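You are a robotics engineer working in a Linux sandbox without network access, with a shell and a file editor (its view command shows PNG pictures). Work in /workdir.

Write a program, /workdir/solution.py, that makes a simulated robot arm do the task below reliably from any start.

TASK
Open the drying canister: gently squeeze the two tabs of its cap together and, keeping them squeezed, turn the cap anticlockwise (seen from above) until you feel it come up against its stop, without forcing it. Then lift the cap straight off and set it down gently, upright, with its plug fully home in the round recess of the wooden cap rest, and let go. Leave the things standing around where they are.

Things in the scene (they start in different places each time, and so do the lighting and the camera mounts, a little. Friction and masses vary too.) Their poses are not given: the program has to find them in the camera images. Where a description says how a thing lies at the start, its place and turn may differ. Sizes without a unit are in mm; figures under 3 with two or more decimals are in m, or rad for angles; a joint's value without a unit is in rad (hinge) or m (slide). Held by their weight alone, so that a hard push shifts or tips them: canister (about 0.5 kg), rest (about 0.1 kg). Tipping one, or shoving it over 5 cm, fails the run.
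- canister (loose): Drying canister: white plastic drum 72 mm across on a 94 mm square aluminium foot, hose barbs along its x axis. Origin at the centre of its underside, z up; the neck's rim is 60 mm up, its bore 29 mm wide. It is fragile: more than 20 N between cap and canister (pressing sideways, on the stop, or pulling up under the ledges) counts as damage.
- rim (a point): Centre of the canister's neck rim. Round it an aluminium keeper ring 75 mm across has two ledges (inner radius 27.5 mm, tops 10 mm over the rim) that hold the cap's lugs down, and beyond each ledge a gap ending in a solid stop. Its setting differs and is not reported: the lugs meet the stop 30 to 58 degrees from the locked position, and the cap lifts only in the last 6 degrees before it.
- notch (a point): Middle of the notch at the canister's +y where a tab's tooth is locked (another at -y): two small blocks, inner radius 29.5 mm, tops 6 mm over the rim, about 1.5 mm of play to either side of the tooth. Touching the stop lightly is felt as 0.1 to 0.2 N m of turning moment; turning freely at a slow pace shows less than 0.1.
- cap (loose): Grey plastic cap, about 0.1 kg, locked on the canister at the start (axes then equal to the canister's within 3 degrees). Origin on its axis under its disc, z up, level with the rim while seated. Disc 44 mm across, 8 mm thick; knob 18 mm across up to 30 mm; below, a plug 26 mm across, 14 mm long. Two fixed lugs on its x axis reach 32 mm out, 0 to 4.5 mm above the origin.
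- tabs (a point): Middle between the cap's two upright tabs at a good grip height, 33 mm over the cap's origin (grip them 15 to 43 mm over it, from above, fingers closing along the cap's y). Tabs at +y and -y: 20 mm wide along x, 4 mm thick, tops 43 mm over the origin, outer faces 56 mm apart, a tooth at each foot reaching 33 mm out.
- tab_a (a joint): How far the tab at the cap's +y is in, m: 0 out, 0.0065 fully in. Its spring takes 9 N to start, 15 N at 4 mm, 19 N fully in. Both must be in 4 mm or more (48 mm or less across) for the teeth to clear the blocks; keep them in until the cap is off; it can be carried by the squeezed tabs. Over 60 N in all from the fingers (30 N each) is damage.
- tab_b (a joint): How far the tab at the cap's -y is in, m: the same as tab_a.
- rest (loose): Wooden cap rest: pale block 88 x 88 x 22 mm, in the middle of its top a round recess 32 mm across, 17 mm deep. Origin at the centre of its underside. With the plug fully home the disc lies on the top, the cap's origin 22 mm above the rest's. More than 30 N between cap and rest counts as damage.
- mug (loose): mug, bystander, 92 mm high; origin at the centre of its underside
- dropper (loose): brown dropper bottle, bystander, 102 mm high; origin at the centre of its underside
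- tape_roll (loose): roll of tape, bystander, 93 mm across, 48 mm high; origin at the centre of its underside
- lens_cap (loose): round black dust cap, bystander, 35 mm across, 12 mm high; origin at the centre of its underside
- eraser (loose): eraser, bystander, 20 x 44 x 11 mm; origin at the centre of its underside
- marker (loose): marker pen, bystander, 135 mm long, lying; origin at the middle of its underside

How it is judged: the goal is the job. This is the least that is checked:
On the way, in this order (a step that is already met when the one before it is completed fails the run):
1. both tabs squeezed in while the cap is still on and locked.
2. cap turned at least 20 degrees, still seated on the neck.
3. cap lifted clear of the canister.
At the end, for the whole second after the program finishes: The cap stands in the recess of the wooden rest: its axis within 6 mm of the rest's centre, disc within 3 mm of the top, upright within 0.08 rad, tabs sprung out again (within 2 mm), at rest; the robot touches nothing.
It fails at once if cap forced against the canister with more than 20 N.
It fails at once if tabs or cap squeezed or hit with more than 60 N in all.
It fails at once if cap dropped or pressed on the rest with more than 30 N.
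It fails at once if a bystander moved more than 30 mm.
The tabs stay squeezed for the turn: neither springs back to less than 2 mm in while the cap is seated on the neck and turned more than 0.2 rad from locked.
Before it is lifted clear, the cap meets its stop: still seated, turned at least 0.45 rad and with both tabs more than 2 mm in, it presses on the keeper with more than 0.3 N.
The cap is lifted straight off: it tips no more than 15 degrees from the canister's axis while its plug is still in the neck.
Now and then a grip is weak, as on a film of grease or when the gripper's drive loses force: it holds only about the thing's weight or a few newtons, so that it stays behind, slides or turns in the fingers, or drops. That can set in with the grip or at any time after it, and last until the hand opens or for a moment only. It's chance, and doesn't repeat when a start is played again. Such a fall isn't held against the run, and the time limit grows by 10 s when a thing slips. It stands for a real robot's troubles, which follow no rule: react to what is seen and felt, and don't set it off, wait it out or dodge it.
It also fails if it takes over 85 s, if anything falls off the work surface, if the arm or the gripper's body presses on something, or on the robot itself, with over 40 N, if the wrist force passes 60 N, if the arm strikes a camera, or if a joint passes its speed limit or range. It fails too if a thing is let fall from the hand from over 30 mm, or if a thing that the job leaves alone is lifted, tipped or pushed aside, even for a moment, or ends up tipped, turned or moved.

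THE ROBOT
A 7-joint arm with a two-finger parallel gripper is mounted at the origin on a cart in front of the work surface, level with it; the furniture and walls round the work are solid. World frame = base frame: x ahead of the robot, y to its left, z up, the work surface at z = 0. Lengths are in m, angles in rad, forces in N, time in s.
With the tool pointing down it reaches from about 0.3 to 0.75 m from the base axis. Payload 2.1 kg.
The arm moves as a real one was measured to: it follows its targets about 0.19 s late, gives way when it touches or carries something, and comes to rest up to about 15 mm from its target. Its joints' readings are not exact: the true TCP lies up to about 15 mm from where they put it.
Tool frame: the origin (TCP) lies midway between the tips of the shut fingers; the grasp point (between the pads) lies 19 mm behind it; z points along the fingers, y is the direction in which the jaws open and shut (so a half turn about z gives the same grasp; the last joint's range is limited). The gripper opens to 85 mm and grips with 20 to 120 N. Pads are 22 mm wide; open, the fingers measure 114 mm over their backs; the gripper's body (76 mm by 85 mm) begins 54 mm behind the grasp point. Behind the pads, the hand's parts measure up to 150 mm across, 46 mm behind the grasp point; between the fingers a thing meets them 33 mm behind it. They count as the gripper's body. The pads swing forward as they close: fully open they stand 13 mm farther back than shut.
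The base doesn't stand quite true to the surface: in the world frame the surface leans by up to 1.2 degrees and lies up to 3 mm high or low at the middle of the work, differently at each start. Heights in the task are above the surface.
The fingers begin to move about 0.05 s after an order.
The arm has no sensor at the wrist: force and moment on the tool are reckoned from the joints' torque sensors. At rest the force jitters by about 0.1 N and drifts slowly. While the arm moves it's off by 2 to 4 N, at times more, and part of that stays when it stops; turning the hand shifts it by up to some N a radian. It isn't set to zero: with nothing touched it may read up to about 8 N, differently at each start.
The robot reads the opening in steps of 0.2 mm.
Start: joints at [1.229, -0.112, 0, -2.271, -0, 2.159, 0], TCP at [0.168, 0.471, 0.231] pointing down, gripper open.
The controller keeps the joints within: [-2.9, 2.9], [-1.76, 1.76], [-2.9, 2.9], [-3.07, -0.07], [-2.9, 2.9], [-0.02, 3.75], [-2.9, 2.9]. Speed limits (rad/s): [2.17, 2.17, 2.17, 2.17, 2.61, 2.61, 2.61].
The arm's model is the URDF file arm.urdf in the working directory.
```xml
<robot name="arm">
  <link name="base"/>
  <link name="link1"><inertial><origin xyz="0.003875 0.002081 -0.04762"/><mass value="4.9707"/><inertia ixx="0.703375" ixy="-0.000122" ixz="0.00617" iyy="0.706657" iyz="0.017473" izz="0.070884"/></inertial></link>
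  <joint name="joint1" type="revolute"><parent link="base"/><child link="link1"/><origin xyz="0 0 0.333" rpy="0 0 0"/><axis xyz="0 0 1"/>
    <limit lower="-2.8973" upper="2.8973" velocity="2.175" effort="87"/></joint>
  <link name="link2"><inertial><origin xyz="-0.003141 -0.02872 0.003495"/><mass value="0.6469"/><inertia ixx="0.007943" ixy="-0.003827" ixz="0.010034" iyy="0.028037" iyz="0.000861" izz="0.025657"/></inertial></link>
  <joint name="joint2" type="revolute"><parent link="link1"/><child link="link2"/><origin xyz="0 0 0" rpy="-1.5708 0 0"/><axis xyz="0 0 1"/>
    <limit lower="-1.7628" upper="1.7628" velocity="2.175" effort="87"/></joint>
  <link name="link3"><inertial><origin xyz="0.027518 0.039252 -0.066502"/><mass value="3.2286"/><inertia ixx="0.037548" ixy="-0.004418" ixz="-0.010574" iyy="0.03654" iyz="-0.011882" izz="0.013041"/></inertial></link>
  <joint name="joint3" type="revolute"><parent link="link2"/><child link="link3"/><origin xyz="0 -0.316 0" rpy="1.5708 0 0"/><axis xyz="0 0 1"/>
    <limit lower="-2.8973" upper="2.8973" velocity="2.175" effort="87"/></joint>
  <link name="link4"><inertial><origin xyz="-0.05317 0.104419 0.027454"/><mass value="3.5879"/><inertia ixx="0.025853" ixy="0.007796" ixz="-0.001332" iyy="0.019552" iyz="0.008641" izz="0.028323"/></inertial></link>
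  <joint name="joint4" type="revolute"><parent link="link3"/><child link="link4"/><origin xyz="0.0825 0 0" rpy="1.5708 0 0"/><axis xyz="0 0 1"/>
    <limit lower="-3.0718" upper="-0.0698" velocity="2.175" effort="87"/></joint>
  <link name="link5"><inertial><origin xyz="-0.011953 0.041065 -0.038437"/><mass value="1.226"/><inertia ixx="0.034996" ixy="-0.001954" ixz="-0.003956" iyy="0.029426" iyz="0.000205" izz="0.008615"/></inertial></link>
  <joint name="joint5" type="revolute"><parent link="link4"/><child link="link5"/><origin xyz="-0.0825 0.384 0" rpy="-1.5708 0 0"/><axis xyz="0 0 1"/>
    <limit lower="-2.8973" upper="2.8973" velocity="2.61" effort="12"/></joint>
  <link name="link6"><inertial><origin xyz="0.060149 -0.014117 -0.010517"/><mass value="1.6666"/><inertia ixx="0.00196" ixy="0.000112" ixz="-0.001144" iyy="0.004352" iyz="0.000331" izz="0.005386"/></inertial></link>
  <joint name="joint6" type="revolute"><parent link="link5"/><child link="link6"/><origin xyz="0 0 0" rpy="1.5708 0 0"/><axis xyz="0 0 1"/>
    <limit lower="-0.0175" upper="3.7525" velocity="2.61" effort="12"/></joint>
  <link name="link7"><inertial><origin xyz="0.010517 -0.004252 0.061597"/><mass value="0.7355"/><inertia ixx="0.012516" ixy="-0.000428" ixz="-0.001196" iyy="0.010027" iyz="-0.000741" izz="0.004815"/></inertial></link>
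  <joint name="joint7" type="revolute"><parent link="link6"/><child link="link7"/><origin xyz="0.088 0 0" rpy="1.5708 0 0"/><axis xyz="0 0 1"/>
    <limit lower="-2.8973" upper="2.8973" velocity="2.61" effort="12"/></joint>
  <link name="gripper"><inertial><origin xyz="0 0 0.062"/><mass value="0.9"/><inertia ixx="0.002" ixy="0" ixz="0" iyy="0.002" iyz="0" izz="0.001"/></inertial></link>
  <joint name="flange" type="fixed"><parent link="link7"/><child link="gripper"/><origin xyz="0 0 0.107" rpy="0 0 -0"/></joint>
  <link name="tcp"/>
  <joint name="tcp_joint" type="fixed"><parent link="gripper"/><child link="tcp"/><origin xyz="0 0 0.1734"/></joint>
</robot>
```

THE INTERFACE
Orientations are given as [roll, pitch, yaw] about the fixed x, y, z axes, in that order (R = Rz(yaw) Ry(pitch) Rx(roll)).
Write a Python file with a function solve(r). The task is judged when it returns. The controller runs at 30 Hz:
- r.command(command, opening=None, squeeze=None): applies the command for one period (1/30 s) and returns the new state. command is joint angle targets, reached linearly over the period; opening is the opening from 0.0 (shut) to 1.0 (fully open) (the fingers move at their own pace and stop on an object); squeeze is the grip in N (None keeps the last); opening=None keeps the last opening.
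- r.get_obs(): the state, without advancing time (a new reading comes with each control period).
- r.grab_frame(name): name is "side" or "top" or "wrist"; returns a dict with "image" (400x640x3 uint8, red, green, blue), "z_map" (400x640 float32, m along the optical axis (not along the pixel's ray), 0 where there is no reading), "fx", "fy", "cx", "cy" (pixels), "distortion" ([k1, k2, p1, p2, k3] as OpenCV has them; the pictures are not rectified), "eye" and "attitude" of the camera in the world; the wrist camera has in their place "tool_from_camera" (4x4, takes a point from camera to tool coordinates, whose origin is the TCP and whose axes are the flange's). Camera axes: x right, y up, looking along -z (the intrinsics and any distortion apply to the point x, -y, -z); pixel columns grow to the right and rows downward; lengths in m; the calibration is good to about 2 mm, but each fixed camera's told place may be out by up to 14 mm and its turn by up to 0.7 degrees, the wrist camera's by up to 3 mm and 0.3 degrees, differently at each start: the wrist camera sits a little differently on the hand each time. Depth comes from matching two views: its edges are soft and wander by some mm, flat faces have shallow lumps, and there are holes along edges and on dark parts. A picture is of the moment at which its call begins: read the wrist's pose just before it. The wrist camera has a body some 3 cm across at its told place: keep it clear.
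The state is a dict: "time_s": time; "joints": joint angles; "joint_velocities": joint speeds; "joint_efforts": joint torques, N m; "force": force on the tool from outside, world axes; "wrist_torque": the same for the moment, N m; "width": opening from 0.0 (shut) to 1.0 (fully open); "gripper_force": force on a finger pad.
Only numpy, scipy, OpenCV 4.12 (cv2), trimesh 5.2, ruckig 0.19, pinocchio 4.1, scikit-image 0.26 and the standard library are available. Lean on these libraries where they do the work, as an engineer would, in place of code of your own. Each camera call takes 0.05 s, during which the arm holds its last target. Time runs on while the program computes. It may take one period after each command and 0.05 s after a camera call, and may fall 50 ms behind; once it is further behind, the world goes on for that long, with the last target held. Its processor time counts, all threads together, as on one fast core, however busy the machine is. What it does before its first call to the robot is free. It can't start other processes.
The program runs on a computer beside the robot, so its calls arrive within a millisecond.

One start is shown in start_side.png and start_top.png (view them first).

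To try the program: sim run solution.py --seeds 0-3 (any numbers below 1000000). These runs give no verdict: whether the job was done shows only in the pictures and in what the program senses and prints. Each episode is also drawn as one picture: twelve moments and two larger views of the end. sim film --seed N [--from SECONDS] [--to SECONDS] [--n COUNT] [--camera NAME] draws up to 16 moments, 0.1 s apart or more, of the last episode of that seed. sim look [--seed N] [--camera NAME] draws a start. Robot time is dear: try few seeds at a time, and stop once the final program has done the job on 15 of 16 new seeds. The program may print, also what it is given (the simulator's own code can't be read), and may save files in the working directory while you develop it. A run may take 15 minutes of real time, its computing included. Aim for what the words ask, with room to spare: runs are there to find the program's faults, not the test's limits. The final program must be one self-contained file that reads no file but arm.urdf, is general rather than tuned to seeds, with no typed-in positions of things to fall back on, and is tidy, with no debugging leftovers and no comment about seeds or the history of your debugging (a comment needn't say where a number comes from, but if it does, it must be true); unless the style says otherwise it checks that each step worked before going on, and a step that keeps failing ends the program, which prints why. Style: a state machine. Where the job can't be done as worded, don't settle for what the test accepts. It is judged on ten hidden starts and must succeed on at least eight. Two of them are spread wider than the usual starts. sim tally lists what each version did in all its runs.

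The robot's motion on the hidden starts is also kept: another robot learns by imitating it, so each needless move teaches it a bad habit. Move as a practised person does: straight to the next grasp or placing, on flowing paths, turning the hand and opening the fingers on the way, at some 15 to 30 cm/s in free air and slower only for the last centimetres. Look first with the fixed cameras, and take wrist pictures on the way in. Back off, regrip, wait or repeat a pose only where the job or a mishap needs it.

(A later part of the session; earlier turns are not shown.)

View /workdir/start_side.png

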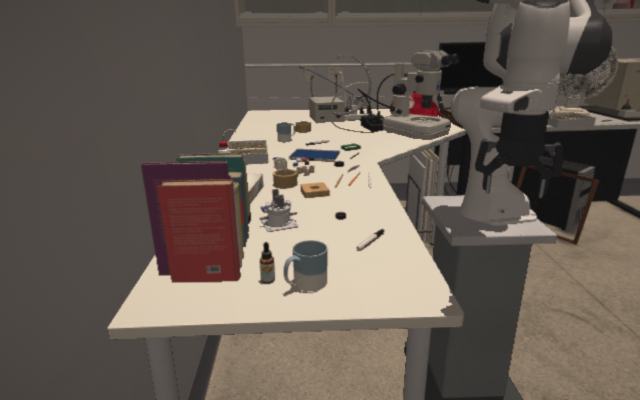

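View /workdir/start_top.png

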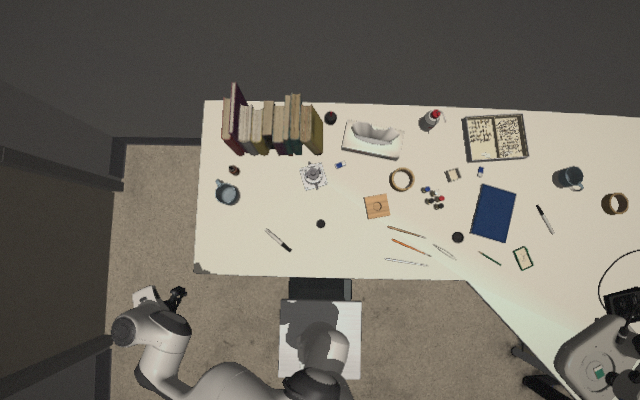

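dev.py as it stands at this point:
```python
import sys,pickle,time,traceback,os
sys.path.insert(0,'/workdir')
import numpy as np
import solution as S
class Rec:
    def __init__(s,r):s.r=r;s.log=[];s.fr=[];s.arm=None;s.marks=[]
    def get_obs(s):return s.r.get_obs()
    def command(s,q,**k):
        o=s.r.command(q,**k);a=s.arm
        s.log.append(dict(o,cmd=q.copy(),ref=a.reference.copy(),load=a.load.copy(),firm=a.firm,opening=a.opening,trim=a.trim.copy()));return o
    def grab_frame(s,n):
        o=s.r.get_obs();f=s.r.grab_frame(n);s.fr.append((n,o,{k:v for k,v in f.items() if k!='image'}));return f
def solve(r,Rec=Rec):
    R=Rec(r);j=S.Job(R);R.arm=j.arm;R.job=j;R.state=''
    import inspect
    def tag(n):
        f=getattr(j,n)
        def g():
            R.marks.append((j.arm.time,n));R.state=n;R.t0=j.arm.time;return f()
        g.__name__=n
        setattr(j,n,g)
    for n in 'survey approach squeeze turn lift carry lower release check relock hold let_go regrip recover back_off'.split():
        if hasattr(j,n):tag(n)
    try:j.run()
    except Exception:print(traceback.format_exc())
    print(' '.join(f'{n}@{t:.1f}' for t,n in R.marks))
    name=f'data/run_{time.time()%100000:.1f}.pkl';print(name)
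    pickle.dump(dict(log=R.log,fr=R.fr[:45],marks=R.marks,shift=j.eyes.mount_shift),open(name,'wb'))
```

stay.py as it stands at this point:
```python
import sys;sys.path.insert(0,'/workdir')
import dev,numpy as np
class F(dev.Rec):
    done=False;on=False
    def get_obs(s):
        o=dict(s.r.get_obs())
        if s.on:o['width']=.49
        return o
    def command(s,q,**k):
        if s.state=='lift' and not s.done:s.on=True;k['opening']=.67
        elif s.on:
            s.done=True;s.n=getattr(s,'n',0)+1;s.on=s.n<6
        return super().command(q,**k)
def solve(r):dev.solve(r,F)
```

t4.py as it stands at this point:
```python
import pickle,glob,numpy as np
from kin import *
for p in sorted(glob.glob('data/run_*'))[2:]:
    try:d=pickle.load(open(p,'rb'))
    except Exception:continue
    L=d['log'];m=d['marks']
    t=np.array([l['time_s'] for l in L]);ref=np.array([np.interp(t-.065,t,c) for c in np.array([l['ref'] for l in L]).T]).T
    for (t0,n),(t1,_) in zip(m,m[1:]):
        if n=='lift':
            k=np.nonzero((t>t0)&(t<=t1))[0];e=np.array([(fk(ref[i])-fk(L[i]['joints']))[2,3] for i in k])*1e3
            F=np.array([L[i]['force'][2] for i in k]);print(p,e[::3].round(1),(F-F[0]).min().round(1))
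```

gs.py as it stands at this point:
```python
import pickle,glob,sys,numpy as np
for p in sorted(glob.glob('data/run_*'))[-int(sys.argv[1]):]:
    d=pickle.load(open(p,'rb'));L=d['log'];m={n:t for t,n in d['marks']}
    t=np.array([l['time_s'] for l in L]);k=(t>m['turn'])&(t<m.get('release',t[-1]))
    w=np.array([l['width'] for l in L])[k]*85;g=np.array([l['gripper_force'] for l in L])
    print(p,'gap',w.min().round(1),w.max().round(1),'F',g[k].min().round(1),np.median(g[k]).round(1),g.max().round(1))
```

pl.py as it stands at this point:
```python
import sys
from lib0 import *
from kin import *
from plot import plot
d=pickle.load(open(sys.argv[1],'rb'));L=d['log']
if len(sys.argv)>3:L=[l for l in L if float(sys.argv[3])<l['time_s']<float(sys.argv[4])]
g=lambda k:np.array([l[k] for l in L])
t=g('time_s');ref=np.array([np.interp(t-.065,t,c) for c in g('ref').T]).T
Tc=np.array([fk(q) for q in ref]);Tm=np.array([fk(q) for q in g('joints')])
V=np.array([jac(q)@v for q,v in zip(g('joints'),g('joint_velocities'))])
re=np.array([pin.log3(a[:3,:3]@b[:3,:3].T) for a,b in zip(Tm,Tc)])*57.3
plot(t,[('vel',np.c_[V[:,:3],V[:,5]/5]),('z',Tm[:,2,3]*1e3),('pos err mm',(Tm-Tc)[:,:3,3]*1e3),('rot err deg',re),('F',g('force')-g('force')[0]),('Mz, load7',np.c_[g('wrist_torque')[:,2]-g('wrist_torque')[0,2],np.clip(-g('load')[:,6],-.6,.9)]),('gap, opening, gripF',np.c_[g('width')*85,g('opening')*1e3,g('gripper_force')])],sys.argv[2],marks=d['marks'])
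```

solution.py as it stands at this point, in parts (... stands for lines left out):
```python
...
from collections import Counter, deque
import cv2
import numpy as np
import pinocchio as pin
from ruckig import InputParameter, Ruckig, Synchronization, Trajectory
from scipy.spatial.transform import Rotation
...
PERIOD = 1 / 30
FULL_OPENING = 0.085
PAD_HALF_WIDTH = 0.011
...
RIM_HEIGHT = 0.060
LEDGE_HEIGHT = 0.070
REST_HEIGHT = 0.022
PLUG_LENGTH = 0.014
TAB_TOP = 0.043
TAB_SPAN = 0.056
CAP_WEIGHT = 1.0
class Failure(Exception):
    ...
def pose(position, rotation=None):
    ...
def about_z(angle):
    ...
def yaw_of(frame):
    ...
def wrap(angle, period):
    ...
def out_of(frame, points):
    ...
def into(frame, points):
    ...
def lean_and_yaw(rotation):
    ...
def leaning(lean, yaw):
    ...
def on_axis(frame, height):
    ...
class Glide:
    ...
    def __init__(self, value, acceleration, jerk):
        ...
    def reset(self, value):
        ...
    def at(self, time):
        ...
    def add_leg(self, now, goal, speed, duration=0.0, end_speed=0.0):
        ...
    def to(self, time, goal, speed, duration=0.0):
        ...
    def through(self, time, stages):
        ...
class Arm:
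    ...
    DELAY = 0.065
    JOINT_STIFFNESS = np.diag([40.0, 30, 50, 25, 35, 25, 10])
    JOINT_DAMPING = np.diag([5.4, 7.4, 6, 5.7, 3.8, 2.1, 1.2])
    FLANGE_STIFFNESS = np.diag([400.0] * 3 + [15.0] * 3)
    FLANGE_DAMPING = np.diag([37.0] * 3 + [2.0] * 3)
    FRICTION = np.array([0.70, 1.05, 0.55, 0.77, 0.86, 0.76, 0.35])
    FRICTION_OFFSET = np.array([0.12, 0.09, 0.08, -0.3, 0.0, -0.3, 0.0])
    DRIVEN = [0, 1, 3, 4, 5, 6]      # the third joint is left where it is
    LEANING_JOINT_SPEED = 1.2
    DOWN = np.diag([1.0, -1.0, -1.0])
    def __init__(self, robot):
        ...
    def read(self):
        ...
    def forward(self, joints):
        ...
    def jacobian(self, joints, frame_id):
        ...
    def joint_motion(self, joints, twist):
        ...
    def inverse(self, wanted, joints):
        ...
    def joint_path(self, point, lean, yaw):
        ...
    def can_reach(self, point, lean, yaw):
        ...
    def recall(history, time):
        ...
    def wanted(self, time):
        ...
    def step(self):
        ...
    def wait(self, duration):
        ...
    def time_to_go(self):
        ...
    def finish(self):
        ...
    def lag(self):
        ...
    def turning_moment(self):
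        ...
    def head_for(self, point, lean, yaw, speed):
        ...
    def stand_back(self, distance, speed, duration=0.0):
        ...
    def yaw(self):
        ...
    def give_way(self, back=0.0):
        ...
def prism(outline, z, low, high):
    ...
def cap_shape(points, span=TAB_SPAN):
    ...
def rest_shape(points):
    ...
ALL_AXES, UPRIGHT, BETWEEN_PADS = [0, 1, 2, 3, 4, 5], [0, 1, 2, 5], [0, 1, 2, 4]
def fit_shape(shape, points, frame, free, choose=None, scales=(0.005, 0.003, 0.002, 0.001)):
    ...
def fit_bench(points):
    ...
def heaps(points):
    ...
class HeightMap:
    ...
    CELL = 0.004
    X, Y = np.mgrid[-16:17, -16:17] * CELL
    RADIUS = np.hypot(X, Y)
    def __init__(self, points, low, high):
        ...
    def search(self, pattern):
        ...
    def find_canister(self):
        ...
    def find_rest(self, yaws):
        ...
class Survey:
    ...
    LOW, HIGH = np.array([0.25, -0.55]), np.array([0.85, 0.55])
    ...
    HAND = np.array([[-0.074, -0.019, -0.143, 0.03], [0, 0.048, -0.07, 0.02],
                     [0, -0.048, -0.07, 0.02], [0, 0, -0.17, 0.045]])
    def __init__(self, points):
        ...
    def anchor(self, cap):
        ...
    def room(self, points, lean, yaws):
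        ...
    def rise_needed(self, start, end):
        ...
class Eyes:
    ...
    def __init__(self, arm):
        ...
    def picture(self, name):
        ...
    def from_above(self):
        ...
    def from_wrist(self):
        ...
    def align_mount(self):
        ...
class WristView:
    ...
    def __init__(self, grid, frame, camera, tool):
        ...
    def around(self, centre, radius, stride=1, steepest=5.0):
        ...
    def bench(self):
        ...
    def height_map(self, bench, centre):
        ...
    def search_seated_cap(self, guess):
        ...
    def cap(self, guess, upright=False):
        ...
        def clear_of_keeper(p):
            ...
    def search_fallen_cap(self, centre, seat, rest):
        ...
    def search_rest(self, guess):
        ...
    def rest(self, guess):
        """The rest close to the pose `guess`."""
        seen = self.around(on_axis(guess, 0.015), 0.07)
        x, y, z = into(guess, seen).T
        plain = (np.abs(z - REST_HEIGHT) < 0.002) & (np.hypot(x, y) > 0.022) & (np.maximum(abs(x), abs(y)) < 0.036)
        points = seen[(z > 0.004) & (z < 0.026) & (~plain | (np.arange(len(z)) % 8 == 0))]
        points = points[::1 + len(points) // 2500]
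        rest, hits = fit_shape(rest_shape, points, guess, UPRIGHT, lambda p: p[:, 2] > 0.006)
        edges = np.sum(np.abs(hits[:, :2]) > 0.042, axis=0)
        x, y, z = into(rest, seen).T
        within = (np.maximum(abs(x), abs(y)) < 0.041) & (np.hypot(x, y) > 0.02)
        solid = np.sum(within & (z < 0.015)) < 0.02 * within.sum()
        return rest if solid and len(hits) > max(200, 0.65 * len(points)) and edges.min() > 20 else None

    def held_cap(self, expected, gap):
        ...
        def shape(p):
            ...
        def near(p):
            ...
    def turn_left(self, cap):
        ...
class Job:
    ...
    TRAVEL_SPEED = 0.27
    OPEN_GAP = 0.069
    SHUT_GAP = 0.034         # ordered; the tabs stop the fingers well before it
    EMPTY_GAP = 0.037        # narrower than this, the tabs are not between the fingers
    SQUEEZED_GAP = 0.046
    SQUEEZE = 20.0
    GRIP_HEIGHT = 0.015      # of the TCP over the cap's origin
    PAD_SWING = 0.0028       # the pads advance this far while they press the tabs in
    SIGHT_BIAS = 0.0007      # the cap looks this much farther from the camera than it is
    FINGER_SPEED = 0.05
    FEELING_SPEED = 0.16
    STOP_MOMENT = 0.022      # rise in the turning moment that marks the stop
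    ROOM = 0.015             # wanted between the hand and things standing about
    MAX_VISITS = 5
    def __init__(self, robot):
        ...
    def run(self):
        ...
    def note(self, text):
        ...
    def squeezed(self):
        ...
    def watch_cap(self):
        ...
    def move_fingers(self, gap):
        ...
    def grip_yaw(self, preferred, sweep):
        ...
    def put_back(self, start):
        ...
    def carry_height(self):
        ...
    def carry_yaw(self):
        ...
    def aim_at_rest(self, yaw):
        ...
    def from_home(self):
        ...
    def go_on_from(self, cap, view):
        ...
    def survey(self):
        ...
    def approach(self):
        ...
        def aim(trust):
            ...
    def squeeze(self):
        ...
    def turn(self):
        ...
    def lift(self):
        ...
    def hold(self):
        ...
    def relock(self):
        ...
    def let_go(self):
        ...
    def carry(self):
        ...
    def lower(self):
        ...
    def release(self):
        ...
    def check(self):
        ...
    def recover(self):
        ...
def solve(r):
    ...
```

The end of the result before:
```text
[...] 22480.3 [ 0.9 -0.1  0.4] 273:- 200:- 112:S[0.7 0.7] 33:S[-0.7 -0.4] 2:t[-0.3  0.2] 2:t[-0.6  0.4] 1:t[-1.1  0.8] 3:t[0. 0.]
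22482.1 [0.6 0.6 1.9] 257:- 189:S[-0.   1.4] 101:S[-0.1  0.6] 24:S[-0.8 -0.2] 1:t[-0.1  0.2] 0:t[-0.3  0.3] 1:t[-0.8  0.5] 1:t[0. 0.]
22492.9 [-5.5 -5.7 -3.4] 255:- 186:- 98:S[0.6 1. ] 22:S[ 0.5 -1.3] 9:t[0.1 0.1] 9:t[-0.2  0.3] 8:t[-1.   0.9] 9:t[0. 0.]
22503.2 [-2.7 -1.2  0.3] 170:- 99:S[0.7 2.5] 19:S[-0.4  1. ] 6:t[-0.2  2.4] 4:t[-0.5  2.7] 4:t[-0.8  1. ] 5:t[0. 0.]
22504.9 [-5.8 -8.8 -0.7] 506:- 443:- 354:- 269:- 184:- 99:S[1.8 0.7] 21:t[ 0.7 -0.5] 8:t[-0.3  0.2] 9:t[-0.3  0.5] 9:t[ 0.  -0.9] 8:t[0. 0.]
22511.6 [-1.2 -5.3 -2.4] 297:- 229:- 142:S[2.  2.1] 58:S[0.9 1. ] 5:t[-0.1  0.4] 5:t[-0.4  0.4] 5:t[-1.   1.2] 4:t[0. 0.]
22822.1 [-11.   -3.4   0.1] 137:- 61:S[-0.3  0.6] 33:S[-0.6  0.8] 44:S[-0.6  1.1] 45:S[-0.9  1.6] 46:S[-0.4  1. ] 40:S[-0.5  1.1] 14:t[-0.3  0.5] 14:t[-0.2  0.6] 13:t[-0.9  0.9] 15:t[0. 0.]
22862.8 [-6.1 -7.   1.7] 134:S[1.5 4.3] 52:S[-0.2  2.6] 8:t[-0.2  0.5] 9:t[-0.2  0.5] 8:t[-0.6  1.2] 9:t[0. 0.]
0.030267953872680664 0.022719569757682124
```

```bash
cd /workdir; cat > t9.py <<'E'
from solution import *
import pickle,sys,glob,time
np.set_printoptions(suppress=True,linewidth=220,precision=2)
class R:
    def get_obs(s):return s.o
    def grab_frame(s,n):return s.f
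r=R();DD=[]
for p in sorted(glob.glob('data/run_*'))[2:]:
    try:d=pickle.load(open(p,'rb'))
    except Exception:continue
    m=dict((n,t) for t,n in d['marks'][::-1])
    if 'release' not in m:continue
    _,r.o,r.f=d['fr'][0];e=Eyes(Arm(r));e.mount_shift=d['shift'];pl=Survey(e.from_above())
    _,r.o,r.f=d['fr'][4];seat=e.from_wrist().search_seated_cap(pl.cap[:3,3]);pl.anchor(seat)
    V=[];rest=pl.rest
    for _,r.o,r.f in d['fr']:
        if r.o['time_s']<m['carry']+.1:continue
        v=e.from_wrist();a=v.search_rest(rest)
        if a is not None:rest=a
        if np.linalg.norm((v.tool-pl.rest)[:2,3])<.05:V.append(v)
    DD.append((rest,V))
for st in (5,9,15,30,80):
    WristView.around.__defaults__=(1,st);E=[];N=0
    for rest,V in DD:
        o=[]
        for v in V:
            a=[v.rest(rest@pose([*dd,0])) for dd in ((.002,.002),(-.002,-.002),(.002,-.002),(-.002,.002))]
            N+=sum(x is None for x in a);o+=[V[-1].tool[:3,:3].T@x[:3,3]*1e3 for x in a if x is not None]
        o=np.array(o);E.append(o-np.median(o,0))
    E=np.vstack(E);print(st,N,E.std(0),abs(E).max(0))
E
OMP_NUM_THREADS=1 python t9.py
```

```text
5 0 [0.51 0.92 0.19] [1.61 2.49 0.73]
9 0 [0.27 0.47 0.19] [0.94 1.57 0.71]
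15 0 [0.29 0.47 0.19] [0.97 1.48 0.71]
30 0 [0.31 0.46 0.19] [1.01 1.47 0.73]
80 0 [0.3  0.45 0.19] [1.02 1.48 0.72]
```

```bash
cd /workdir; sed -i 's/seen = self.around(on_axis(guess, 0.015), 0.07)/seen = self.around(on_axis(guess, 0.015), 0.07, steepest=12.0)/' part2.py; cat part1.py part2.py part3.py > solution.py; mkdir -p old; mv data/run_* old/; (sim run dev.py --seeds 100-111; sim run stay.py --seeds 26-26) | grep -v -e drawn -e printed; sed -i 's/\[2:\]:/:/; s/^cv2.imwrite.*//; /ims.append/d' t5.py; python t5.py; sed -i 's/\[2:\]:/:/' t4.py; python t4.py; python gs.py 13
```

```text
seed 100: ran (14.07 s, 0.13 s of it while the program computed)
  peaks (forces smoothed over 0.04 s; joint_speed as a share of its limit): {'wrist_N': 5.49, 'joint_speed': 0.29}
      7.0 s  stop felt at 49 degrees
    left 49.0 -0.5 free 0.364 [0.009 0.002 0.005 0.013 0.03  0.054 0.046 0.054] [-0.2  0.7 14.9]
    final True [ 1.1 -0.1 21.9  0.6]
     12.7 s  done: the cap stands in the rest
    survey@0.0 approach@0.2 squeeze@3.4 turn@4.2 lift@7.5 carry@8.3 lower@9.4 release@11.2 check@12.7
    data/run_23222.4.pkl
seed 101: ran (14.6 s, 0.13 s of it while the program computed)
  peaks (forces smoothed over 0.04 s; joint_speed as a share of its limit): {'wrist_N': 6.45, 'joint_speed': 0.33}
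      6.9 s  stop felt at 44 degrees
    left 43.5 0.5 free 0.373 [ 0.    -0.01   0.014  0.01   0.042  0.029  0.038  0.032] [ 0.6  0.5 14.9]
    final True [ 1.3 -0.1 21.8  0.4]
     13.2 s  done: the cap stands in the rest
    survey@0.0 approach@0.2 squeeze@3.4 turn@4.2 lift@7.4 carry@8.2 lower@9.8 release@11.7 check@13.2
    data/run_23213.7.pkl
seed 102: ran (15.41 s, 0.12 s of it while the program computed)
  peaks (forces smoothed over 0.04 s; joint_speed as a share of its limit): {'wrist_N': 4.25, 'joint_speed': 0.29}
      7.1 s  stop felt at 53 degrees
    left 53.0 0.0 free 0.366 [ 0.008 -0.009  0.002  0.012  0.028  0.043  0.05   0.042] [-0.3  0.3 14.7]
    final True [ 0.2 -0.2 21.8  0.3]
     14.1 s  done: the cap stands in the rest
    survey@0.0 approach@0.2 squeeze@3.4 turn@4.2 lift@7.6 carry@8.4 lower@10.1 release@12.5 check@14.1
    data/run_23216.2.pkl
seed 103: ran (14.42 s, 0.12 s of it while the program computed)
  peaks (forces smoothed over 0.04 s; joint_speed as a share of its limit): {'wrist_N': 4.57, 'joint_speed': 0.34}
      6.9 s  stop felt at 42 degrees
    left 42.0 0.0 free 0.373 [0.002 0.009 0.008 0.009 0.023 0.047 0.059 0.056] [ 0.1  0.3 14.6]
    final True [ 0.3  0.1 21.9  0.8]
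     13.1 s  done: the cap stands in the rest
    survey@0.0 approach@0.2 squeeze@3.5 turn@4.3 lift@7.4 carry@8.2 lower@9.1 release@11.5 check@13.1
    data/run_23214.8.pkl
seed 104: ran (16.12 s, 0.1 s of it while the program computed)
  peaks (forces smoothed over 0.04 s; joint_speed as a share of its limit): {'wrist_N': 3.64, 'joint_speed': 0.38}
      7.5 s  stop felt at 51 degrees
    left 51.5 0.0 free 0.366 [-0.001  0.003  0.003  0.018  0.035  0.031  0.046  0.045] [-0.4  0.5 14.5]
    final True [ 0.2  0.4 21.8  0.2]
     14.8 s  done: the cap stands in the rest
    survey@0.0 approach@0.1 squeeze@3.7 turn@4.5 lift@7.9 carry@8.8 lower@10.8 release@13.2 check@14.8
    data/run_23240.6.pkl
seed 105: ran (15.57 s, 0.12 s of it while the program computed)
  peaks (forces smoothed over 0.04 s; joint_speed as a share of its limit): {'wrist_N': 3.7, 'joint_speed': 0.32}
      7.2 s  stop felt at 36 degrees
    left 35.0 -0.5 free 0.362 [0.003 0.001 0.005 0.016 0.031 0.044 0.038 0.038] [-0.1  0.7 14.6]
    final True [ 0.5  0.4 21.9  0.4]
     14.2 s  done: the cap stands in the rest
    survey@0.0 approach@0.2 squeeze@4.0 turn@4.8 lift@7.7 carry@8.5 lower@10.3 release@12.7 check@14.2
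    data/run_23251.5.pkl
seed 106: ran (14.79 s, 0.12 s of it while the program computed)
  peaks (forces smoothed over 0.04 s; joint_speed as a share of its limit): {'wrist_N': 5.27, 'joint_speed': 0.26}
      7.5 s  stop felt at 59 degrees
    left 59.5 0.5 free 0.363 [ 0.002 -0.     0.018  0.02   0.027  0.027  0.034  0.045] [ 0.5  0.6 15.2]
    final True [ 0.5 -0.6 21.9  0.7]
     13.4 s  done: the cap stands in the rest
    survey@0.0 approach@0.2 squeeze@3.6 turn@4.4 lift@8.0 carry@8.8 lower@10.1 release@11.9 check@13.4
    data/run_23244.5.pkl
seed 107: ran (14.32 s, 0.12 s of it while the program computed)
  peaks (forces smoothed over 0.04 s; joint_speed as a share of its limit): {'wrist_N': 4.66, 'joint_speed': 0.26}
      6.3 s  stop felt at 32 degrees
    left 32.5 0.5 free 0.364 [-0.009  0.004 -0.001  0.028  0.018  0.03   0.033  0.036] [ 0.3  0.5 13.9]
    final True [ 0.5 -0.8 21.8  0.3]
     13.0 s  done: the cap stands in the rest
    survey@0.0 approach@0.2 squeeze@3.1 turn@4.0 lift@6.7 carry@7.6 lower@9.6 release@11.4 check@13.0
    data/run_23248.6.pkl
seed 108: ran (14.33 s, 0.1 s of it while the program computed)
  peaks (forces smoothed over 0.04 s; joint_speed as a share of its limit): {'wrist_N': 7.25, 'joint_speed': 0.28}
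      6.7 s  stop felt at 42 degrees
    left 41.5 0.0 free 0.366 [0.004 0.002 0.006 0.006 0.028 0.043 0.04  0.043] [-0.1  0.6 15.2]
    final True [ 0.9  0.1 21.9  0.6]
     13.0 s  done: the cap stands in the rest
    survey@0.0 approach@0.1 squeeze@3.3 turn@4.1 lift@7.2 carry@8.0 lower@9.6 release@11.4 check@13.0
    data/run_23265.3.pkl
seed 109: ran (14.73 s, 0.12 s of it while the program computed)
  peaks (forces smoothed over 0.04 s; joint_speed as a share of its limit): {'wrist_N': 6.38, 'joint_speed': 0.34}
      6.7 s  stop felt at 49 degrees
    left 49.5 0.5 free 0.374 [-0.006  0.006  0.013  0.02   0.032  0.035  0.033  0.034] [ 0.1  0.3 14.3]
    final True [ 0.6  0.2 21.8  0.6]
     13.4 s  done: the cap stands in the rest
    survey@0.0 approach@0.2 squeeze@3.1 turn@3.9 lift@7.2 carry@8.0 lower@10.0 release@11.8 check@13.4
    data/run_23267.6.pkl
seed 110: ran (14.07 s, 0.11 s of it while the program computed)
  peaks (forces smoothed over 0.04 s; joint_speed as a share of its limit): {'wrist_N': 5.22, 'joint_speed': 0.26}
      6.8 s  stop felt at 33 degrees
    left 30.5 1.0 free 0.366 [-0.     0.007  0.029  0.019  0.016  0.03   0.029  0.025] [ 0.4  1.  14.1]
    final True [ 0.8  0.2 21.7  0.5]
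     12.7 s  done: the cap stands in the rest
    survey@0.0 approach@0.2 squeeze@3.5 turn@4.3 lift@7.3 carry@8.1 lower@9.4 release@11.2 check@12.7
    data/run_23271.7.pkl
seed 111: ran (13.62 s, 0.12 s of it while the program computed)
  peaks (forces smoothed over 0.04 s; joint_speed as a share of its limit): {'wrist_N': 5.43, 'joint_speed': 0.39}
      6.6 s  stop felt at 33 degrees
    left 32.5 0.5 free 0.367 [ 0.003 -0.002  0.02   0.018  0.042  0.043  0.049  0.044] [ 0.2  0.4 14.9]
    final True [ 0.8 -0.9 21.9  0.5]
     12.3 s  done: the cap stands in the rest
    survey@0.0 approach@0.2 squeeze@3.4 turn@4.3 lift@7.1 carry@7.9 lower@8.9 release@10.7 check@12.3
    data/run_23275.6.pkl
12 run
seed 26: ran (26.51 s, 0.11 s of it while the program computed)
  peaks (forces smoothed over 0.04 s; joint_speed as a share of its limit): {'wrist_N': 5.98, 'joint_speed': 0.26}
      7.7 s  stop felt at 58 degrees
    left 56.5 1.0 free 0.371 [-0.004 -0.01   0.001 -0.     0.03   0.041  0.036  0.038] [ 0.7  0.5 14.7]
      8.5 s  the cap slid in the fingers
    final False [-27.3 278.2  60.5   0.3]
     18.4 s  stop felt at 61 degrees
    left 58.5 1.0 free 0.373 [0.013 0.021 0.024 0.02  0.027 0.021 0.028 0.024] [-0.5  0.6 14.7]
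    final True [-0.4  0.1 21.7  0.6]
     25.2 s  done: the cap stands in the rest
    survey@0.0 approach@0.2 squeeze@3.6 turn@4.5 lift@8.2 relock@9.2 let_go@11.6 check@13.2 approach@13.2 squeeze@14.4 turn@15.2 lift@18.9 carry@19.7 lower@21.2 release@23.6 check@25.2
    data/run_23343.3.pkl
1 run
23213.7 [43.25 44.12] [ 0.63  0.12 14.7 ] [ 0.65  0.65 14.92] [ 0.25 -3.  ] [  0.75 685.  ]
23214.8 [41.75 40.5 ] [ 0.21  0.08 14.25] [ 0.12  0.34 14.55] [-0.25  1.  ] [  0.81 571.  ]
23216.2 [52.75 51.88] [ 0.37 -0.02 14.45] [-0.33  0.6  14.8 ] [0.  1.5] [  0.78 773.  ]
23222.4 [49. 48.] [ 0.75 -0.06 14.61] [-0.22  0.85 14.83] [-0.38 -2.88] [  0.75 720.  ]
23240.6 [51.5 51.5] [ 0.3  -0.2  14.43] [-0.43  0.58 14.51] [-0.12  2.  ] [  0.79 737.  ]
23244.5 [59.75 56.12] [ 0.48  0.02 15.09] [ 0.44  0.75 15.22] [0.5 2. ] [  0.86 645.  ]
23248.6 [32.25 30.25] [ 0.6   0.57 13.63] [ 0.3   0.66 13.92] [0.25 1.12] [  0.79 612.  ]
23251.5 [35.25 33.25] [ 0.55  0.42 14.48] [-0.09  0.68 14.62] [-0.5   1.75] [  0.79 684.  ]
23265.3 [41.   41.75] [ 0.4  -0.26 14.91] [-0.07  0.66 15.26] [-0.5   2.25] [  0.76 696.  ]
23267.6 [49.  47.5] [ 0.73  0.04 14.08] [ 0.15  0.5  14.3 ] [0.75 1.25] [  0.85 650.  ]
23271.7 [30.75 31.88] [ 0.53  0.03 13.66] [ 0.26  0.99 14.09] [0.5  1.75] [  0.75 624.  ]
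23275.6 [32.38 28.62] [ 0.37  0.39 14.57] [ 0.12  0.63 14.91] [0.75 2.25] [  0.79 670.  ]
23343.3 [56.75 54.5 ] [ 0.66  0.51 14.54] [ 0.46  0.78 14.77] [0.75 1.  ] [  0.82 612.  ]
data/run_23213.7.pkl [ 0.  -0.   1.1  1.8  1.7  2. ] -2.7
data/run_23214.8.pkl [-0.   0.   0.8  1.2  1.2  1.5] -4.9
data/run_23216.2.pkl [0.  0.1 0.9 1.3 1.4 1.7] -2.8
data/run_23222.4.pkl [0.  0.1 0.8 1.2 1.1 1.4] -2.7
data/run_23240.6.pkl [0.  0.  1.1 1.7 1.8 2. ] -2.7
data/run_23244.5.pkl [-0.   0.1  0.8  1.1  1.   1.4] -1.2
data/run_23248.6.pkl [0.  0.1 1.1 1.5 1.5 1.8] -1.1
data/run_23251.5.pkl [0.  0.1 1.  1.6 1.6 1.8] -2.7
data/run_23265.3.pkl [0.  0.1 0.9 1.3 1.3 1.6] -3.3
data/run_23267.6.pkl [-0.  -0.   0.9  1.6  1.7  2. ] -3.2
data/run_23271.7.pkl [-0.   0.   1.2  1.9  1.9  2.2] -2.7
data/run_23275.6.pkl [0.  0.1 1.1 1.5 1.4 1.7] -1.4
data/run_23343.3.pkl [-0.   0.1  0.1 -1.4 -2.5 -2.1 -1.7 -1.4 -1.3] -1.7
data/run_23343.3.pkl [ 0.  -0.   0.9  1.3  1.3  1.6] -2.8
data/run_23213.7.pkl gap 41.8 41.8 F 20.5 20.5 22.6
data/run_23214.8.pkl gap 41.8 41.8 F 20.6 21.0 21.6
data/run_23216.2.pkl gap 42.0 42.0 F 20.7 20.8 22.4
data/run_23222.4.pkl gap 41.8 41.8 F 20.6 20.8 25.9
data/run_23240.6.pkl gap 41.8 41.8 F 20.9 20.9 21.8
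data/run_23244.5.pkl gap 41.8 41.8 F 20.8 20.9 22.5
data/run_23248.6.pkl gap 42.0 42.0 F 20.7 20.7 23.6
data/run_23251.5.pkl gap 41.8 41.8 F 20.5 20.5 21.7
data/run_23265.3.pkl gap 41.8 41.8 F 20.6 20.6 26.4
data/run_23267.6.pkl gap 41.8 41.8 F 20.8 20.9 26.1
data/run_23271.7.pkl gap 41.8 41.8 F 20.7 20.7 26.0
data/run_23275.6.pkl gap 41.8 41.8 F 20.4 20.5 22.6
data/run_23343.3.pkl gap 41.8 41.8 F 20.6 20.7 22.4
```

```bash
cd /workdir; python pl.py data/run_23216.2.pkl m0.png
```

View /workdir/m0.png

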